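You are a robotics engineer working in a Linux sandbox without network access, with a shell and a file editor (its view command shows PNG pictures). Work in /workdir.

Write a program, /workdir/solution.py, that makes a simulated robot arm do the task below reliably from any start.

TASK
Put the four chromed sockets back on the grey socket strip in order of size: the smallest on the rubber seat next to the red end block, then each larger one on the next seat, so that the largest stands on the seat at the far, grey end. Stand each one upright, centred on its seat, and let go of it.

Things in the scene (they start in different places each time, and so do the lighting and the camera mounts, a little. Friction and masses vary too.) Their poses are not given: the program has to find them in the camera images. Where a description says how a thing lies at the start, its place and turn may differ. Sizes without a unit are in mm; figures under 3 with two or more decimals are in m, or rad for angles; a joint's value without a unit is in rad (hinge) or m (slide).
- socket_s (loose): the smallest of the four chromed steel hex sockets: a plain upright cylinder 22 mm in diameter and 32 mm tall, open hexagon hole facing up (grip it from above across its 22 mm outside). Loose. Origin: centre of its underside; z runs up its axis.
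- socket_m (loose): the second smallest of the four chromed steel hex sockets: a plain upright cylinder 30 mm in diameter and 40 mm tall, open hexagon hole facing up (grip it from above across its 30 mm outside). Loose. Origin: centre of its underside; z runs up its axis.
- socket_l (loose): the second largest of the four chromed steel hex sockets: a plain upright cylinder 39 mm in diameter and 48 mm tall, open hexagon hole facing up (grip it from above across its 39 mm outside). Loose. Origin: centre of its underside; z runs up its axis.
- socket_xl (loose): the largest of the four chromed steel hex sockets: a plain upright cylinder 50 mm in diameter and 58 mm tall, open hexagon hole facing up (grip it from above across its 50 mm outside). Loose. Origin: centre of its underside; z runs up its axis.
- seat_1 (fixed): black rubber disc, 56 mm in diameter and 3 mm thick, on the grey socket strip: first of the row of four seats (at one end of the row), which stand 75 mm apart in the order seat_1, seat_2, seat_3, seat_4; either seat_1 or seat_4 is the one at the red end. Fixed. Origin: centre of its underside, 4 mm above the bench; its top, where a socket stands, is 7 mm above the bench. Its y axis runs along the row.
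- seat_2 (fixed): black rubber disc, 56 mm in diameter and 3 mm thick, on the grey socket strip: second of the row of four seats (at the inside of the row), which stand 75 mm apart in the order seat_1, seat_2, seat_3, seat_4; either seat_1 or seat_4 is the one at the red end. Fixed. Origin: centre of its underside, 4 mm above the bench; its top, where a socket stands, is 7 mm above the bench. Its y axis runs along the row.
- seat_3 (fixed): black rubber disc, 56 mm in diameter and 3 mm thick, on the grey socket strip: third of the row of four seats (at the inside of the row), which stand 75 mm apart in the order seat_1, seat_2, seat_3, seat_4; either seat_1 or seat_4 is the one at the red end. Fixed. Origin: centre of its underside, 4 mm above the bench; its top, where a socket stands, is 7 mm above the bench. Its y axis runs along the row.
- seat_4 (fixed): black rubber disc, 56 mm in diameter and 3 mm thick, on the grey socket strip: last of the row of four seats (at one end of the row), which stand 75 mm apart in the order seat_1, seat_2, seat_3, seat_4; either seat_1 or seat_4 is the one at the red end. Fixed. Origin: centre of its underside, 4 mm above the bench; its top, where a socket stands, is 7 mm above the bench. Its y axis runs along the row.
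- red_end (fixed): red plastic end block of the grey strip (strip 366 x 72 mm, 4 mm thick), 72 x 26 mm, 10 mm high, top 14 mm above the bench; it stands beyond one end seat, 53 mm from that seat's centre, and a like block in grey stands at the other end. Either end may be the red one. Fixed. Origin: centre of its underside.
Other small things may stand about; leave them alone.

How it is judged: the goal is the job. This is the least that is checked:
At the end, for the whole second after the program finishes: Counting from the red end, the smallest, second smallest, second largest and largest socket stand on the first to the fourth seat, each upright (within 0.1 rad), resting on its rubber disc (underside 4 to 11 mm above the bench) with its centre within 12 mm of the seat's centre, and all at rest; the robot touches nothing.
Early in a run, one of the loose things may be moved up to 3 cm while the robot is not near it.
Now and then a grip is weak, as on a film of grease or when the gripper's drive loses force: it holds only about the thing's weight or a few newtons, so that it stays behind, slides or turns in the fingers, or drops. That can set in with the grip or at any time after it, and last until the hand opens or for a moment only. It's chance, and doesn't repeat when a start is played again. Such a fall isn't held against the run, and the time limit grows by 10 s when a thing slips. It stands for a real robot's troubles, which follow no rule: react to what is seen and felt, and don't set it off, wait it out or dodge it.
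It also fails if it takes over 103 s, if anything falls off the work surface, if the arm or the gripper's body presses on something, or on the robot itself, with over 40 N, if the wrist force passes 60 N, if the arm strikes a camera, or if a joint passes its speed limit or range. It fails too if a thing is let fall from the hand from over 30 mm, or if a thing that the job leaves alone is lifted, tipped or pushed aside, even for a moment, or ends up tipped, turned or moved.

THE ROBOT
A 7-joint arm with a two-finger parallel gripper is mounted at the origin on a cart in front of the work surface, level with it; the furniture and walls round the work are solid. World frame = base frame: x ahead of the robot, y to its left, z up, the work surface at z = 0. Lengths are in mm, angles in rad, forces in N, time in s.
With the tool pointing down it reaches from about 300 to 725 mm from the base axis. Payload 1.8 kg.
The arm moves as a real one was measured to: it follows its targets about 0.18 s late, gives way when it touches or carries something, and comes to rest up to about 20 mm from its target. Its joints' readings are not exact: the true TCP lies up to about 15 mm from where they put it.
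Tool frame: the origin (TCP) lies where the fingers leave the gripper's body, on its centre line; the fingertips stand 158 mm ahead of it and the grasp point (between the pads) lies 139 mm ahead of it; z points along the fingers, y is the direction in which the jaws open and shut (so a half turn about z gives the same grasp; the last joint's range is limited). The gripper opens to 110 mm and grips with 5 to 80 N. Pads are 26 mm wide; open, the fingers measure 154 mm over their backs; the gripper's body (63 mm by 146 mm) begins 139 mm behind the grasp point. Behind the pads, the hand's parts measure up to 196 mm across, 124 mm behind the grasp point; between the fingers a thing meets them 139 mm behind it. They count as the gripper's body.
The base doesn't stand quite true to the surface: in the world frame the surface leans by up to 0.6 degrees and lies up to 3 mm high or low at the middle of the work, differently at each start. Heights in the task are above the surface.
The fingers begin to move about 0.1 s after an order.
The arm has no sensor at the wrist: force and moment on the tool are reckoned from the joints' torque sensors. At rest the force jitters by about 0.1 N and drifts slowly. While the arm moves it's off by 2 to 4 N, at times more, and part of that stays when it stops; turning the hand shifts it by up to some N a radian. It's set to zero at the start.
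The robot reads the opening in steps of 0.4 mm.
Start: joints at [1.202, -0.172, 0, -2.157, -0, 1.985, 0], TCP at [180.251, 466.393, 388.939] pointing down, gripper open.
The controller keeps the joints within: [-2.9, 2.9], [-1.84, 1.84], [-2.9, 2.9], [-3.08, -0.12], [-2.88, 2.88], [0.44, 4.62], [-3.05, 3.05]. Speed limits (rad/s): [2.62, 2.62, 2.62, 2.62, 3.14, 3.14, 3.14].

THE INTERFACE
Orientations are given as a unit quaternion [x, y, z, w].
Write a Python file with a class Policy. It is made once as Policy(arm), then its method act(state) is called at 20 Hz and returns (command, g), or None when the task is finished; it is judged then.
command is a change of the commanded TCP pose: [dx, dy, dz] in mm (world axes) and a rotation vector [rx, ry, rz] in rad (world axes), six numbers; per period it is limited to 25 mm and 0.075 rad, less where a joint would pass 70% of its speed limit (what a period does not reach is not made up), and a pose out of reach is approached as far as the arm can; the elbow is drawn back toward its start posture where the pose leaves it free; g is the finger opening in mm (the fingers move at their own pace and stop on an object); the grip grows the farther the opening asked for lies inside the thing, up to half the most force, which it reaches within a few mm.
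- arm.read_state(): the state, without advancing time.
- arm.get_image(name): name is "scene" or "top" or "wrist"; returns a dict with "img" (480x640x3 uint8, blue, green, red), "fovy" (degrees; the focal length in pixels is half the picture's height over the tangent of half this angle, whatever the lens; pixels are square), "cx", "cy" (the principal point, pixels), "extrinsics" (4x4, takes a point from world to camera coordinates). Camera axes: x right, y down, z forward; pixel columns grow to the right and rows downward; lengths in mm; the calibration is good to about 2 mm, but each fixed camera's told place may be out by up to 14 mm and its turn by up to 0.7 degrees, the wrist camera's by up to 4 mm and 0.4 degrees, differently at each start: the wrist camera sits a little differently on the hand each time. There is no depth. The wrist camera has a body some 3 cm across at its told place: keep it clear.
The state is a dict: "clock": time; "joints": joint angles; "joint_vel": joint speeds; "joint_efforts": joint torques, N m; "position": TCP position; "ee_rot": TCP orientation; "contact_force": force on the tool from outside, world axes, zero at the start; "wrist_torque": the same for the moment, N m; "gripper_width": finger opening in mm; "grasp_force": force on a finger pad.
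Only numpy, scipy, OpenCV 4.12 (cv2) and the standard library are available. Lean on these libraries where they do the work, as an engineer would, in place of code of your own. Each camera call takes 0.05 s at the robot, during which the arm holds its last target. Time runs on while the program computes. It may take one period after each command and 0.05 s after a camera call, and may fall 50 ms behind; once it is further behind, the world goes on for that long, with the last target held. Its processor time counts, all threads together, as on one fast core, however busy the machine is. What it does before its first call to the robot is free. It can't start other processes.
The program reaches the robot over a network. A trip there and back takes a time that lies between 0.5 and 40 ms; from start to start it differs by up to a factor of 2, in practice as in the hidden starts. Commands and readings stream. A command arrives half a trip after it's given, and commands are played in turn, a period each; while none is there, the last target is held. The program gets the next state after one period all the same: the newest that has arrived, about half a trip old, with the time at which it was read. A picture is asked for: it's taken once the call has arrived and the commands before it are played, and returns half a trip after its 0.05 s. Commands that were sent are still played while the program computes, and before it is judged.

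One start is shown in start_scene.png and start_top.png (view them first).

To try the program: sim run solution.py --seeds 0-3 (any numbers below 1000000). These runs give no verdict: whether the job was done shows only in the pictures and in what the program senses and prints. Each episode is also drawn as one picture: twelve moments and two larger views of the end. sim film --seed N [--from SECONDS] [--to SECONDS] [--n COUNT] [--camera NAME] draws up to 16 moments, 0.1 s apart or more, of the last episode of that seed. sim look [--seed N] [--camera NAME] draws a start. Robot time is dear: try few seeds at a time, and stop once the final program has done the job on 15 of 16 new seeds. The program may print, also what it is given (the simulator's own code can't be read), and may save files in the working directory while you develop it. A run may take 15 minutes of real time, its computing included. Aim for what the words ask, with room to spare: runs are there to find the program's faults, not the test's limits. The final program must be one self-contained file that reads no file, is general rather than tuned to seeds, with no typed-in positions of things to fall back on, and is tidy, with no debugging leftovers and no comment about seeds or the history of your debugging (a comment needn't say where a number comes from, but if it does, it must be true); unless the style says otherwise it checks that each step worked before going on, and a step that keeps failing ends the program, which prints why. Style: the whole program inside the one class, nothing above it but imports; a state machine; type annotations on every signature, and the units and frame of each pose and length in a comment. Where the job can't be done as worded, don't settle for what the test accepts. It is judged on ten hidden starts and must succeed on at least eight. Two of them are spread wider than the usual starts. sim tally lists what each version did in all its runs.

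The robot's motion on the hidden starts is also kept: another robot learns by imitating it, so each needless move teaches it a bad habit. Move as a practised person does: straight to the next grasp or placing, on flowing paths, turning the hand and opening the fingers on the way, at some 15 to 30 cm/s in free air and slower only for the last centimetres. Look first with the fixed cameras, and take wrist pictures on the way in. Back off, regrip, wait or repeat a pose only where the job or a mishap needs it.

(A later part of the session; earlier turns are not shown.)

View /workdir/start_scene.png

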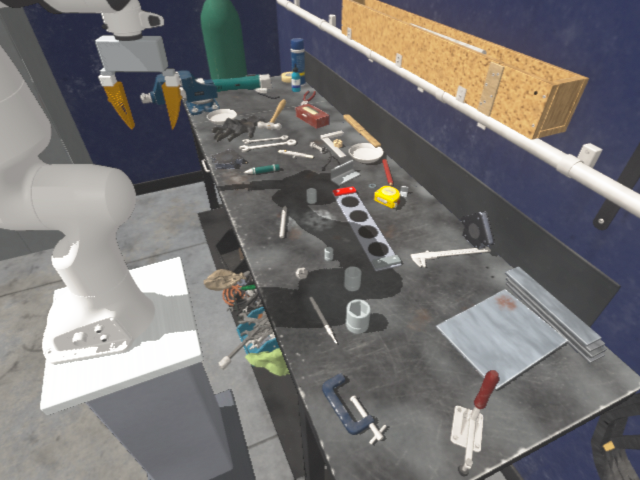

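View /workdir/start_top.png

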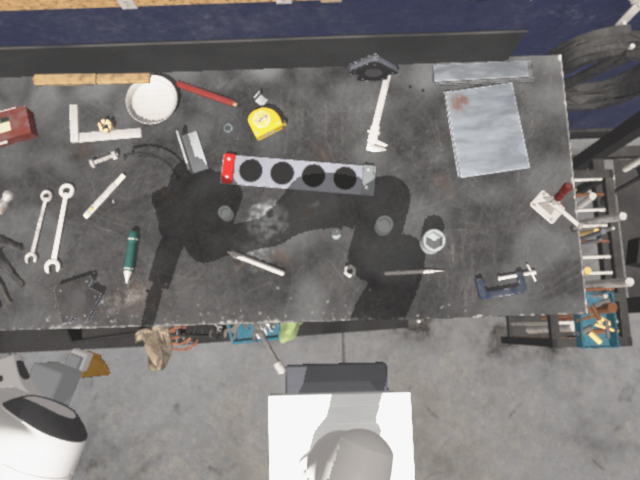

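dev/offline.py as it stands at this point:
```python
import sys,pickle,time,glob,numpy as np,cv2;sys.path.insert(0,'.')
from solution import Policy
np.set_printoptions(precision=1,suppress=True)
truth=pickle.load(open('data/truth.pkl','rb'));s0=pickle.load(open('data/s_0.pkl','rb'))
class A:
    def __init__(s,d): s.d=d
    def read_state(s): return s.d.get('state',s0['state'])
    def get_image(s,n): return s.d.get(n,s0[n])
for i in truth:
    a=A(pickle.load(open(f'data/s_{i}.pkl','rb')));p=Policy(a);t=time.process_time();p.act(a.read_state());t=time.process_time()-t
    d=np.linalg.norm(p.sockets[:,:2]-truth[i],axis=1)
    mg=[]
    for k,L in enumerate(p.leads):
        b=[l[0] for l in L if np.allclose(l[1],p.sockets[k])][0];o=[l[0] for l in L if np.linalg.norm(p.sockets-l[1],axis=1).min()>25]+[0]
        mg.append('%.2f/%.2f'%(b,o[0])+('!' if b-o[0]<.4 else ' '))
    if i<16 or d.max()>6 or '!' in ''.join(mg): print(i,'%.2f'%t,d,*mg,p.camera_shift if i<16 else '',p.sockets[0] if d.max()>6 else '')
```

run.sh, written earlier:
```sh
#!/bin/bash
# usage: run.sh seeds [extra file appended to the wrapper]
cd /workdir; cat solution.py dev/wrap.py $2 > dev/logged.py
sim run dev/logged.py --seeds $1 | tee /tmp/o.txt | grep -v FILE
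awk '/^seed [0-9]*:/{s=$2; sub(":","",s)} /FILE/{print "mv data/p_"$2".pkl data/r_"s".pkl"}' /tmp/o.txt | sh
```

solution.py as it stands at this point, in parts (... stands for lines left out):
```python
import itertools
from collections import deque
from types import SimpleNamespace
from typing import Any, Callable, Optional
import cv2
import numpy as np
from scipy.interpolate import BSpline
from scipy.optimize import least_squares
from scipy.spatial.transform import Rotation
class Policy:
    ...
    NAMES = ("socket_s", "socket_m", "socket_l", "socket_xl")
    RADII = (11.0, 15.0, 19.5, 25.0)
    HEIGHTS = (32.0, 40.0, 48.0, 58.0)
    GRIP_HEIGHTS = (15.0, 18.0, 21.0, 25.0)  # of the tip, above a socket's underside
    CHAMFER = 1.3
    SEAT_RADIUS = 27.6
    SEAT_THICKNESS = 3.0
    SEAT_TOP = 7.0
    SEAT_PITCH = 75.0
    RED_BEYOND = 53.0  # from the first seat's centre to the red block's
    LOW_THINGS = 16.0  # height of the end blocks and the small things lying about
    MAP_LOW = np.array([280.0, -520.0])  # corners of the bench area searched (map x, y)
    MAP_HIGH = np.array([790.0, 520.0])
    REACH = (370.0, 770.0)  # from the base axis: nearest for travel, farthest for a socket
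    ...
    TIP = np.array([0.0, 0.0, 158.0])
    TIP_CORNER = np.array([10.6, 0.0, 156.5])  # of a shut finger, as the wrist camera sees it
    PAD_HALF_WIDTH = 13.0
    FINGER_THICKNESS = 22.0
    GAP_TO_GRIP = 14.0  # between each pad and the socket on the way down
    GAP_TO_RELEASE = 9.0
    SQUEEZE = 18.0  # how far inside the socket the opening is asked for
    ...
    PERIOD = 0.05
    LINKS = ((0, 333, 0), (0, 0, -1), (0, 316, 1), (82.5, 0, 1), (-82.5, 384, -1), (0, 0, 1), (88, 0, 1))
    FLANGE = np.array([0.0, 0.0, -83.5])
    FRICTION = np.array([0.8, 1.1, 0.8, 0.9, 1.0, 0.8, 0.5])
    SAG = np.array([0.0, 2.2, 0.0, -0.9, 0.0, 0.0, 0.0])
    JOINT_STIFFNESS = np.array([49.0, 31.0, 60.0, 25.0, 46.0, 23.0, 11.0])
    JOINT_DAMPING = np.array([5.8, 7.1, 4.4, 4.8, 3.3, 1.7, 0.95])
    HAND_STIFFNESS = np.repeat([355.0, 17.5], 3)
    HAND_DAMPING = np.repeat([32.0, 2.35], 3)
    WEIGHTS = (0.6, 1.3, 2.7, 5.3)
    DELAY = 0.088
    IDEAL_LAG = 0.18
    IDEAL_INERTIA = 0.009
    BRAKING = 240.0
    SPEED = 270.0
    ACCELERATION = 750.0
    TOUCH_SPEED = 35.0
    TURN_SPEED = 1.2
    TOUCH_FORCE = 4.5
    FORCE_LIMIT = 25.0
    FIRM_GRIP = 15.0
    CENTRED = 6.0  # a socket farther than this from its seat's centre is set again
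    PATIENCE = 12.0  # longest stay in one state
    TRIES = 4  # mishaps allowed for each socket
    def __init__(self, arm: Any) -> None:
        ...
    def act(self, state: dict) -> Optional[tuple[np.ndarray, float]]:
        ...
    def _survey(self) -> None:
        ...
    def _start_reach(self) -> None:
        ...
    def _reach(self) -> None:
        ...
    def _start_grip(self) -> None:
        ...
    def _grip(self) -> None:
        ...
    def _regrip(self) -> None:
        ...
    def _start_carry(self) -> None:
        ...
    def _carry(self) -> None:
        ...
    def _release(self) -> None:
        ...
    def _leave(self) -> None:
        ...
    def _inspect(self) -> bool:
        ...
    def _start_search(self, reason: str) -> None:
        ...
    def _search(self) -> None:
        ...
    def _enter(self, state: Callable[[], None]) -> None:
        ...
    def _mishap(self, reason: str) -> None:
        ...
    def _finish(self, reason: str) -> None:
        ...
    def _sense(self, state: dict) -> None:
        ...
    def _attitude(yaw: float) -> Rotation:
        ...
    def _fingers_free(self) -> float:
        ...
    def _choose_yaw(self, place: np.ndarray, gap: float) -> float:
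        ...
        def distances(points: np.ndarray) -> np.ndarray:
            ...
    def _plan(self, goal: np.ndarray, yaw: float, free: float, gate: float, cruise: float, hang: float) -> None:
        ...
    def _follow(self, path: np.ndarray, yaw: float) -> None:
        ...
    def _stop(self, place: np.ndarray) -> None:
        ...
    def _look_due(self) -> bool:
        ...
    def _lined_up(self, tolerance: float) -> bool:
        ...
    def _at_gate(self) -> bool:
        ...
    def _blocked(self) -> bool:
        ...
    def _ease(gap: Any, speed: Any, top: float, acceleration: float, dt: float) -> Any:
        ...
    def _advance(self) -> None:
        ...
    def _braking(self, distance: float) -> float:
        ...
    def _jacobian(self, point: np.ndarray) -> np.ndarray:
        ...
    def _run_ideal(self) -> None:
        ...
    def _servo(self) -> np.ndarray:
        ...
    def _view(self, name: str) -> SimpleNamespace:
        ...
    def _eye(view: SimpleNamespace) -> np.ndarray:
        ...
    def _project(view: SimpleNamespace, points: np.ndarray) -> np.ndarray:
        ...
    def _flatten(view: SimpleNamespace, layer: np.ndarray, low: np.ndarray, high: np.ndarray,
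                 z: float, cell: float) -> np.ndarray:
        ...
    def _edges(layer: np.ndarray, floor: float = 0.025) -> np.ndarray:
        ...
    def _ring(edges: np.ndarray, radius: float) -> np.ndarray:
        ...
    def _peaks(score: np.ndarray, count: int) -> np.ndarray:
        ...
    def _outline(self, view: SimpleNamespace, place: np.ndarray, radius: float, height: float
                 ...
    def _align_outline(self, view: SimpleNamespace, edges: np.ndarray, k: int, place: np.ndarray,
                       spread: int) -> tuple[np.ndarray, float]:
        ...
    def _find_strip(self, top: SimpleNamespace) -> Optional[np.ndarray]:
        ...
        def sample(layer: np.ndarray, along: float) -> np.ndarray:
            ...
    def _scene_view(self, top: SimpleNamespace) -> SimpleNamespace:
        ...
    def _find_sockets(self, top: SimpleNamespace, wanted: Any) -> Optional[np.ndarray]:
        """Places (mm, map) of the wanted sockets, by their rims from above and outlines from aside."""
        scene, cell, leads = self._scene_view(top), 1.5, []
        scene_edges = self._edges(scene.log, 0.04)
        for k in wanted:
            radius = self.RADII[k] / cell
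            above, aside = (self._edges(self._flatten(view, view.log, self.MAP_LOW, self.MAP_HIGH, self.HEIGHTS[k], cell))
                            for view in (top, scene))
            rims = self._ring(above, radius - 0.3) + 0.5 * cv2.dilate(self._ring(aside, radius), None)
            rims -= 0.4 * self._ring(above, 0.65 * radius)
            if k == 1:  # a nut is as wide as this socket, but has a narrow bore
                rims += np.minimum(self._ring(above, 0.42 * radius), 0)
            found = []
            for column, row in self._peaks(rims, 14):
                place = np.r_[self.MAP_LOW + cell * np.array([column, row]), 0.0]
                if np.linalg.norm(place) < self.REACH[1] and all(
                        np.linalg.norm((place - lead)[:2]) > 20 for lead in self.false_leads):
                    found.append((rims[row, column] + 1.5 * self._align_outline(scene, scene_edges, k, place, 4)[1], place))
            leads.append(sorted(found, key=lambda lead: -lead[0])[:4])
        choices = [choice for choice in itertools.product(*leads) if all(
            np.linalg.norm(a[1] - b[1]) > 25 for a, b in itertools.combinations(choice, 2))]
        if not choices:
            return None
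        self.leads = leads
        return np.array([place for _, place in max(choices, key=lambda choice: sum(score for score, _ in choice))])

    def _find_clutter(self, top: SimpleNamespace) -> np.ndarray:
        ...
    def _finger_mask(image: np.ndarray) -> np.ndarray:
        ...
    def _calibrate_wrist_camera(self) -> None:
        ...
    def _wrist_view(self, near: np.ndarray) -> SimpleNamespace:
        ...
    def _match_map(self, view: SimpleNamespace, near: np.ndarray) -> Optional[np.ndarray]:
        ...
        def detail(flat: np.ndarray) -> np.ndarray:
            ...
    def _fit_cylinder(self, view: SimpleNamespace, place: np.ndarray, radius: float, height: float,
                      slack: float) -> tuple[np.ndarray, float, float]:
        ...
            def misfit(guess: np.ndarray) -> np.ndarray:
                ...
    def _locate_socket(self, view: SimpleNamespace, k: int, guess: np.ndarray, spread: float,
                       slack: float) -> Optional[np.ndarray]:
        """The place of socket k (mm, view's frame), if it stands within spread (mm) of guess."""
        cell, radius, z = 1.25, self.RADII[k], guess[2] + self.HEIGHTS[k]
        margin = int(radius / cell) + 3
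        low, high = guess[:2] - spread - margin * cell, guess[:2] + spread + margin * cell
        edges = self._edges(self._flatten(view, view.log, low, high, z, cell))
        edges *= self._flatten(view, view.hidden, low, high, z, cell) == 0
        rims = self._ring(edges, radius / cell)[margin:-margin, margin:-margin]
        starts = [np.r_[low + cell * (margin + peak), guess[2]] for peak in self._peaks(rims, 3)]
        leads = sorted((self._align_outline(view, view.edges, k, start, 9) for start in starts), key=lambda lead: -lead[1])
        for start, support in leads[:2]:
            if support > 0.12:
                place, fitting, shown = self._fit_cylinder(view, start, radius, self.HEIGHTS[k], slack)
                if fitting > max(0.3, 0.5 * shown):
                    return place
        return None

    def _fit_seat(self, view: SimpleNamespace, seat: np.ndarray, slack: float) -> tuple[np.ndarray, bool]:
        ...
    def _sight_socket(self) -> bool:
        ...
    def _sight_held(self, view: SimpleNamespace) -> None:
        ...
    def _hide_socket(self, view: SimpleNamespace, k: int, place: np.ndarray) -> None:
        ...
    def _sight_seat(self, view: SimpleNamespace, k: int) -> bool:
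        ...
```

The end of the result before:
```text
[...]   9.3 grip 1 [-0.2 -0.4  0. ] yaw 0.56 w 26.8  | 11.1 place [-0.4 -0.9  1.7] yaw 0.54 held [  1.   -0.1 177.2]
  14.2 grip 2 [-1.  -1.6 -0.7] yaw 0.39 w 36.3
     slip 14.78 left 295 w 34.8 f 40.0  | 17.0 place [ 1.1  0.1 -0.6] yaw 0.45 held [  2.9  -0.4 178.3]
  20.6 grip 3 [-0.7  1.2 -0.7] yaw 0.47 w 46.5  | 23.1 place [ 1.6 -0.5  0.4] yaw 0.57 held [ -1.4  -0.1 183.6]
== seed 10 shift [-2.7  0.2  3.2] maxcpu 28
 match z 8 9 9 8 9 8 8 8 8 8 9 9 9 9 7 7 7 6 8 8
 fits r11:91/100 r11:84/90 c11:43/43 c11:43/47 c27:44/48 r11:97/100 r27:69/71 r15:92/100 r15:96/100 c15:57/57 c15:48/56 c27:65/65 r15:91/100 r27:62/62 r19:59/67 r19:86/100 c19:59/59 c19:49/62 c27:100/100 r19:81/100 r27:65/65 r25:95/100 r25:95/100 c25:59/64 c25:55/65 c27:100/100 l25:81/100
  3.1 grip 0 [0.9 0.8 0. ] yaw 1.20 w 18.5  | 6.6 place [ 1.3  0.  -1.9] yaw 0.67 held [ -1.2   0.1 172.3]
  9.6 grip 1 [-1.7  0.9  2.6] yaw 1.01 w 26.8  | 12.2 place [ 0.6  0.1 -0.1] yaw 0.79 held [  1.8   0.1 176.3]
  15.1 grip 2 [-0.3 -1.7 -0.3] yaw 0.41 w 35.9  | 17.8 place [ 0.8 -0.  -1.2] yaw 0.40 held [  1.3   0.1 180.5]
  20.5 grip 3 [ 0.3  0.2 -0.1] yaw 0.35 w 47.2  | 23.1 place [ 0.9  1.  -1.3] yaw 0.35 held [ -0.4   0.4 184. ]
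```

```bash
cd /workdir && export OMP_NUM_THREADS=1; cat > dev/weak.py <<'E'
import sys,pickle,numpy as np,cv2;sys.path.insert(0,'.')
from solution import Policy
np.set_printoptions(precision=1,suppress=True)
s0=pickle.load(open('data/s_0.pkl','rb'))
class A:
    def __init__(s,d): s.d=d
    def read_state(s): return s.d.get('state',s0['state'])
    def get_image(s,n): return s.d.get(n,s0[n])
rows=[]
for i,k in ((4,0),(7,0),(109,0),(158,1),(12,0)):
    a=A(pickle.load(open(f'data/s_{i}.pkl','rb')));p=Policy(a);p.act(a.read_state());sc=p._scene_view(p.map);r=[]
    print(i,[(round(float(s),2),q[:2]) for s,q in p.leads[k]])
    for s,q in (p.leads[k]*4)[:4]:
        for v in (p.map,sc):
            u=p._project(v,q+[0,0,p.HEIGHTS[k]*.7]);r.append(cv2.resize(cv2.getRectSubPix(v.image,(36,36),tuple(map(float,u))),(180,180),interpolation=cv2.INTER_CUBIC))
    rows.append(np.hstack(r))
cv2.imwrite('dev/a.png',np.vstack(rows))
E
python dev/weak.py; python - <<'E'
import pickle,numpy as np
np.set_printoptions(precision=2,suppress=True)
d=pickle.load(open('/workdir/data/r_8.pkl','rb'));m=d['mount'];print(m,-m[:3,:3].T@m[:3,3],d['pics'][2]['shot']['fovy'])
for p in d['pics'][:2]:
    m=np.array(p['shot']['extrinsics']);print(p['name'],-m[:3,:3].T@m[:3,3])
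E
```

View /workdir/dev/a.png

```text
4 [(1.0, array([ 352. , -203.5])), (0.98, array([593.5, 177.5])), (0.87, array([ 361. , -206.5])), (0.85, array([643. , 168.5]))]
7 [(1.21, array([437.5, 164. ])), (0.95, array([469. , 276.5])), (0.84, array([539.5, 252.5])), (0.8, array([514. , 150.5]))]
109 [(0.98, array([526. ,  96.5])), (0.89, array([ 415. , -152.5])), (0.79, array([ 526. , -308.5])), (0.74, array([572.5, 216.5]))]
158 [(1.07, array([ 404.5, -146.5])), (0.95, array([518.5, 137. ])), (0.82, array([ 407.5, -158.5])), (0.71, array([601. , 201.5]))]
12 [(1.65, array([ 451. , -269.5])), (1.01, array([674.5, 168.5])), (0.92, array([718. , 147.5])), (0.86, array([ 382. , -185.5]))]
[[ 0.    1.    0.    5.22]
 [-0.97  0.   -0.23 59.49]
 [-0.23 -0.    0.97 80.49]
 [ 0.    0.    0.    1.  ]] [ 76.59  -5.3  -64.43] 55.95952035198879
top [ 304.81   38.74 1354.8 ]
scene [ 189.72 -654.83  730.86]
```

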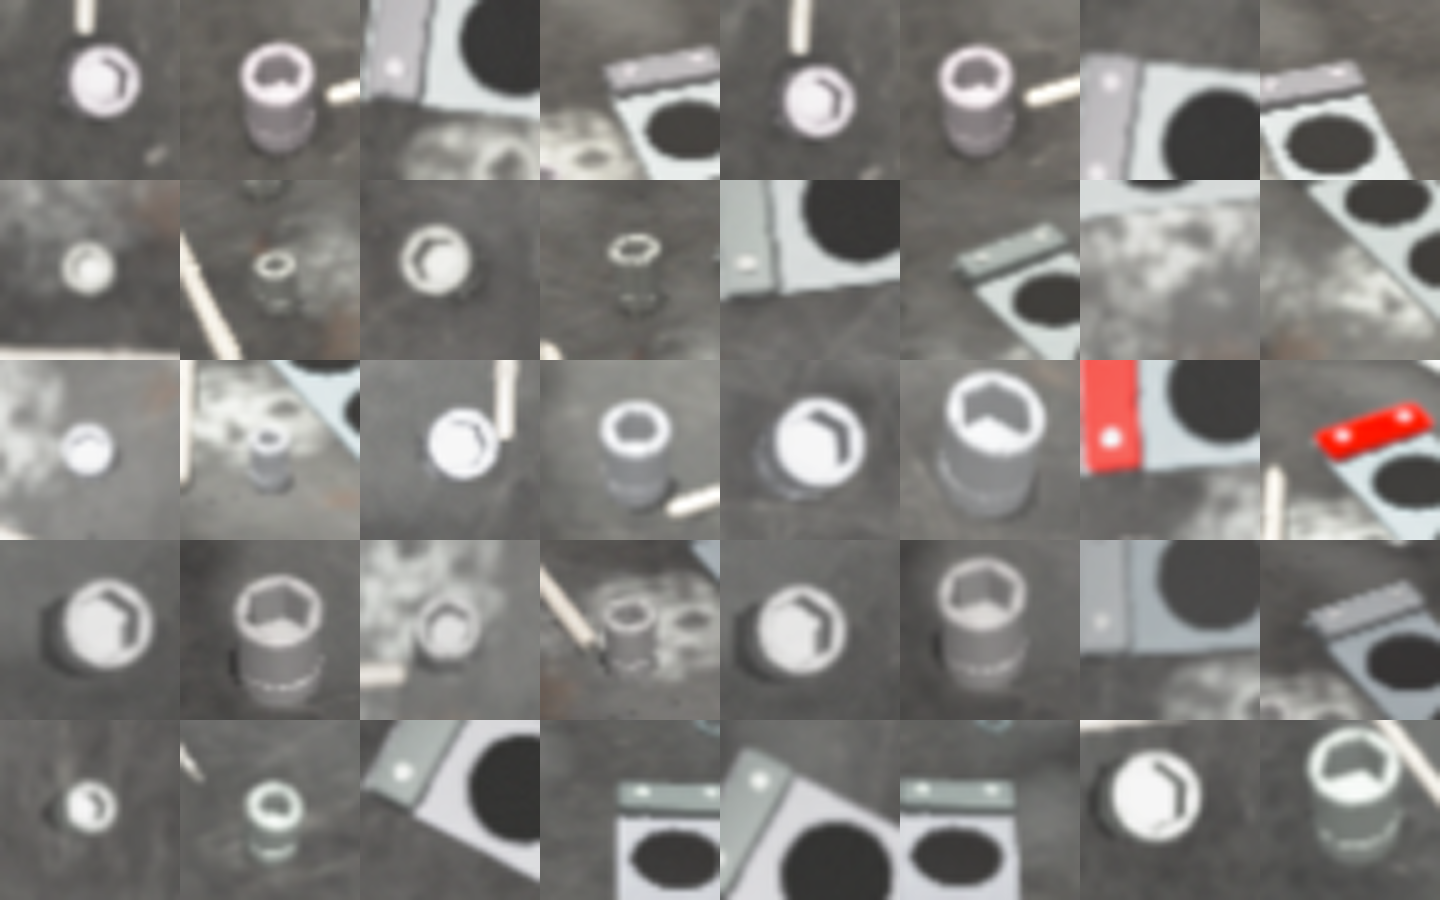

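```bash
cd /workdir && export OMP_NUM_THREADS=1; cat > dev/feat.py <<'E'
import sys,pickle,numpy as np,cv2;sys.path.insert(0,'.')
from solution import Policy
np.set_printoptions(precision=2,suppress=True,linewidth=200)
truth=pickle.load(open('data/truth.pkl','rb'));s0=pickle.load(open('data/s_0.pkl','rb'))
truth[4][0]=[515,120]
class A:
    def __init__(s,d): s.d=d
    def read_state(s): return s.d.get('state',s0['state'])
    def get_image(s,n): return s.d.get(n,s0[n])
out=[]
for i in truth:
    a=A(pickle.load(open(f'data/s_{i}.pkl','rb')));p=Policy(a);top=p._view('top');seats=p._find_strip(top);scene=p._scene_view(top);cell=1.5
    se=p._edges(scene.log,.04);lo,hi=p.MAP_LOW,p.MAP_HIGH
    if i==4:
        cv2.imwrite('dev/a.png',np.hstack([cv2.resize(cv2.getRectSubPix(v.image,(70,70),tuple(map(float,p._project(v,np.array([515,120,25.]))))),(560,560),interpolation=cv2.INTER_CUBIC) for v in (top,scene)]))
    for k in range(4):
        r=p.RADII[k]/cell
        fl=[p._flatten(v,v.log,lo,hi,p.HEIGHTS[k],cell) for v in (top,scene)];above,aside=map(p._edges,fl)
        f=[p._ring(above,r-.3),cv2.dilate(p._ring(aside,r),None),p._ring(above,.65*r),np.minimum(p._ring(above,.42*r),0)*(k==1),p._ring(aside,.62*r)]
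        n=int(1.4*r)|1;b=cv2.blur(fl[0],(n,n));f.append(np.minimum(b-np.percentile(fl[0][::4,::4],97),0))
        f.append(cv2.dilate(p._ring(aside,r),None)*0+cv2.blur(fl[1],(n,n))-np.percentile(fl[1][::4,::4],97))
        rims=f[0]+.5*f[1]-.4*f[2]+f[3]
        for rank,(c,rw) in enumerate(p._peaks(rims,40)):
            q=np.r_[lo+cell*np.array([c,rw]),0];d=np.linalg.norm(truth[i]-q[:2],axis=1)
            if np.linalg.norm(q)>770 or np.delete(d,k).min()<25 or (15<d[k]<25): continue
            u=(seats[3]-seats[0])/225;e=q-seats.mean(0);strip=abs(e[:2]@u[:2])<195 and abs(e[0]*u[1]-e[1]*u[0])<44
            out.append([i,k,rank,d[k]<=15,strip,*q[:2],*[g[rw,c] for g in f],p._align_outline(scene,se,k,q,4)[1]])
np.save('data/feat.npy',np.array(out,float))
E
python dev/feat.py; cat > dev/feat2.py <<'E'
import numpy as np
np.set_printoptions(precision=2,suppress=True,linewidth=200)
F=np.load('data/feat.npy');X=F[:,7:]
print('true on strip',(F[:,3]*F[:,4]).sum(),'ranks',np.sort([F[(F[:,0]==i)&(F[:,1]==k)&(F[:,3]>0),2].min(initial=99) for i in set(F[:,0]) for k in range(4)])[-8:])
def mg(w):
    s=X@w;o=[]
    for i in set(F[:,0]):
        for k in range(4):
            m=(F[:,0]==i)&(F[:,1]==k);o.append((s[m&(F[:,3]>0)].max(initial=-9)-s[m&(F[:,3]==0)&(F[:,4]==0)].max(),i,k))
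    return np.array(sorted(o))
print(F[(F[:,0]==4)&(F[:,1]==0)&(F[:,4]==0)][:10])
for w in ([1,.5,-.4,1,0,0,0,1.5],[1,.5,-.4,1,0,.5,0,1.5],[1,.5,-.4,1,-.5,.5,0,1.5],[1,.5,-.4,1,-.5,1,0,1.5],[1,.5,-.4,1,-.8,1,0,1.5],[1,.5,-.4,1,-.5,1,0,2.5]):
    print(w,mg(np.array(w))[:5].ravel())
E
python dev/feat2.py
```

View /workdir/dev/a.png

```text
true on strip 0.0 ranks [ 0.  0.  0.  0.  0.  1.  1. 12.]
[[   4.      0.      3.      0.      0.    430.    477.5     0.54    0.26    0.26    0.      0.06   -0.13   -0.39    0.1 ]
 [   4.      0.      5.      0.      0.    512.5  -493.      0.44    0.14    0.07   -0.      0.04   -0.12   -0.24    0.  ]
 [   4.      0.      6.      0.      0.    401.5   -13.      0.17    0.1    -0.63   -0.     -0.13   -0.24   -0.46    0.17]
 [   4.      0.     12.      1.      0.    511.    119.      0.43    0.01   -0.05    0.     -0.62   -0.07   -0.25    0.26]
 [   4.      0.     13.      0.      0.    700.   -116.5     0.36    0.21    0.07   -0.      0.15   -0.03    0.06    0.16]
 [   4.      0.     19.      0.      0.    296.5   399.5     0.29    0.29    0.04    0.      0.03   -0.38   -0.67    0.09]
 [   4.      0.     21.      0.      0.    503.5   155.      0.37    0.22    0.16    0.      0.25   -0.06   -0.19    0.23]
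 [   4.      0.     22.      0.      0.    511.    468.5     0.45    0.11    0.23   -0.     -0.15   -0.51   -0.6     0.08]
 [   4.      0.     26.      0.      0.    677.5   350.      0.13    0.39   -0.21   -0.      0.5    -0.55   -0.32    0.2 ]
 [   4.      0.     27.      0.      0.    296.5   165.5     0.31    0.09   -0.11   -0.      0.16   -0.41   -0.79   -0.09]]
[1, 0.5, -0.4, 1, 0, 0, 0, 1.5] [  0.09   4.     0.     0.25 158.     1.     0.29 109.     0.     0.39   7.     0.     0.43 145.     1.  ]
[1, 0.5, -0.4, 1, 0, 0.5, 0, 1.5] [  0.09   4.     0.     0.24 158.     1.     0.3  109.     0.     0.43   7.     0.     0.5   99.     0.  ]
[1, 0.5, -0.4, 1, -0.5, 0.5, 0, 1.5] [  0.41   7.     0.     0.45   4.     0.     0.52   7.     1.     0.55 158.     1.     0.56 109.     0.  ]
[1, 0.5, -0.4, 1, -0.5, 1, 0, 1.5] [  0.4    7.     0.     0.43  99.     0.     0.51   4.     0.     0.54 146.     1.     0.54 158.     1.  ]
[1, 0.5, -0.4, 1, -0.8, 1, 0, 1.5] [  0.34   7.     0.     0.43  99.     0.     0.48   7.     1.     0.54 121.     0.     0.58 133.     1.  ]
[1, 0.5, -0.4, 1, -0.5, 1, 0, 2.5] [  0.47 158.     1.     0.55   7.     0.     0.56   4.     0.     0.65  99.     0.     0.66   7.     1.  ]
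```

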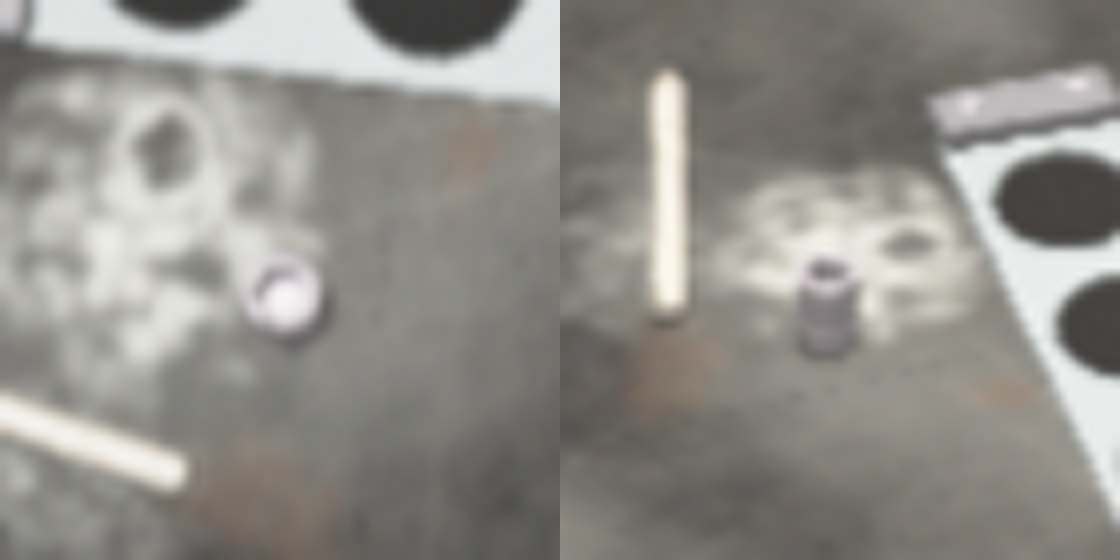

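```bash
cd /workdir && export OMP_NUM_THREADS=1; cp solution.py dev/v7.py; python - <<'E'
s=open('solution.py').read()
def rep(a,b):
    global s
    assert s.count(a)==1,a
    s=s.replace(a,b)
rep('''            above, aside = (self._edges(self._flatten(view, view.log, self.MAP_LOW, self.MAP_HIGH, self.HEIGHTS[k], cell))
                            for view in (top, scene))
            rims = self._ring(above, radius - 0.3) + 0.5 * cv2.dilate(self._ring(aside, radius), None)
            rims -= 0.4 * self._ring(above, 0.65 * radius)
''','''            flats = [self._flatten(view, view.log, self.MAP_LOW, self.MAP_HIGH, self.HEIGHTS[k], cell) for view in (top, scene)]
            above, aside = map(self._edges, flats)
            rims = self._ring(above, radius - 0.3) - 0.4 * self._ring(above, 0.65 * radius)
            rims += 0.5 * cv2.dilate(self._ring(aside, radius) - self._ring(aside, 0.62 * radius), None)
            brightness = cv2.blur(flats[0], (int(1.4 * radius) | 1,) * 2) - np.percentile(flats[0][::4, ::4], 97)
            rims += 0.7 * np.minimum(brightness, 0)
''')
rep("rims[row, column] + 1.5 *","rims[row, column] + 2.5 *")
rep("if fitting > max(0.3, 0.5 * shown):","if fitting > max(0.3, 0.58 * shown):")
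open('solution.py','w').write(s)
import pickle
t=pickle.load(open('data/truth.pkl','rb'));t[4][0]=[511,119];pickle.dump(t,open('data/truth.pkl','wb'))
E
sed -i 's/b-o\[0\]<.4/b-o[0]<.6/; s/if i<16 or/if/' dev/offline.py; python dev/offline.py
cat > dev/drop.py <<'E'

_Logged=Policy
class Policy(_Logged):
    """Fault injection: lets each socket slide out once in mid-carry."""
    def act(s,st):
        o=super().act(st)
        if o is None: return o
        d=s.__dict__.setdefault('_drops',{})
        if s.state==s._carry and s.job not in d and s.move.left<s.move.arc[-1]*(.62,.5,.7,.55)[s.job]:
            d[s.job]=s.clock;print('%5.1f inject'%s.clock,s.job,s.tip.round(),s.velocity[:3].round())
        if s.job in d and s.clock<d[s.job]+.22: return o[0],2*s.RADII[s.job]+.3
        return o
E
dev/run.sh 11-13 dev/drop.py
```

```text
4 0.43 [0.  3.6 2.5 4. ] 1.37/1.12! 2.86/0.00  2.48/0.87  2.57/0.60  [ 0.3 -2.9  2.8] 
7 0.43 [1.1 0.7 1.1 1.4] 1.39/0.96! 1.57/0.00  2.31/0.90  2.46/0.51  [-0.7 -0.5 -0.3] 
99 0.43 [2.1 2.2 1.4 2.7] 1.49/0.90! 1.75/0.81  2.02/0.67  2.63/0.58   
101 0.44 [6.5 1.1 2.1 5.9] 2.51/0.86  2.52/0.88  2.20/0.90  2.17/0.87   [ 524.5 -337.     0. ]
109 0.43 [2.1 2.1 4.  2.5] 1.41/0.85! 2.55/0.00  2.80/1.01  2.37/0.78   
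138 0.42 [1.1 7.8 1.1 1.1] 2.36/1.08  2.44/0.84  2.73/1.05  2.17/0.62   [ 395.5 -277.     0. ]
145 0.41 [ 2.1  2.2  2.1 14. ] 2.63/1.12  2.02/0.00  2.46/0.00  2.42/0.70   [ 400.  -254.5    0. ]
158 0.41 [0.7 1.1 0.7 1.1] 2.37/0.91  1.39/0.94! 2.82/1.09  2.30/0.61   
seed 11: ran (6.94 s, 0.35 s of it while the program computed)
  peaks (forces smoothed over 0.04 s; joint_speed as a share of its limit): {'wrist_N': 4.67, 'joint_speed': 0.19}
  printed:
      4.1 inject 0 [453. 165.  74.] [  65. -194.    9.]
      4.7 s  socket_s slipped out of the fingers
      5.5 s  socket_s is not in sight
seed 12: ran (8.67 s, 0.37 s of it while the program computed)
  peaks (forces smoothed over 0.04 s; joint_speed as a share of its limit): {'wrist_N': 3.69, 'joint_speed': 0.28}
  printed:
      5.8 inject 0 [ 468. -267.   65.] [ 84. 104. 116.]
      6.4 s  socket_s slipped out of the fingers
      7.3 s  socket_s is not in sight
seed 13: ran (7.09 s, 0.34 s of it while the program computed)
  peaks (forces smoothed over 0.04 s; joint_speed as a share of its limit): {'wrist_N': 4.33, 'joint_speed': 0.15}
  printed:
      4.2 inject 0 [490. 302.  77.] [ 114. -202.  -11.]
      4.8 s  socket_s slipped out of the fingers
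      5.7 s  socket_s is not in sight
seed 11 drawn, picture: /workdir/pics/film_34_11.png
seed 12 drawn, picture: /workdir/pics/film_34_12.png
seed 13 drawn, picture: /workdir/pics/film_34_13.png
3 run
```

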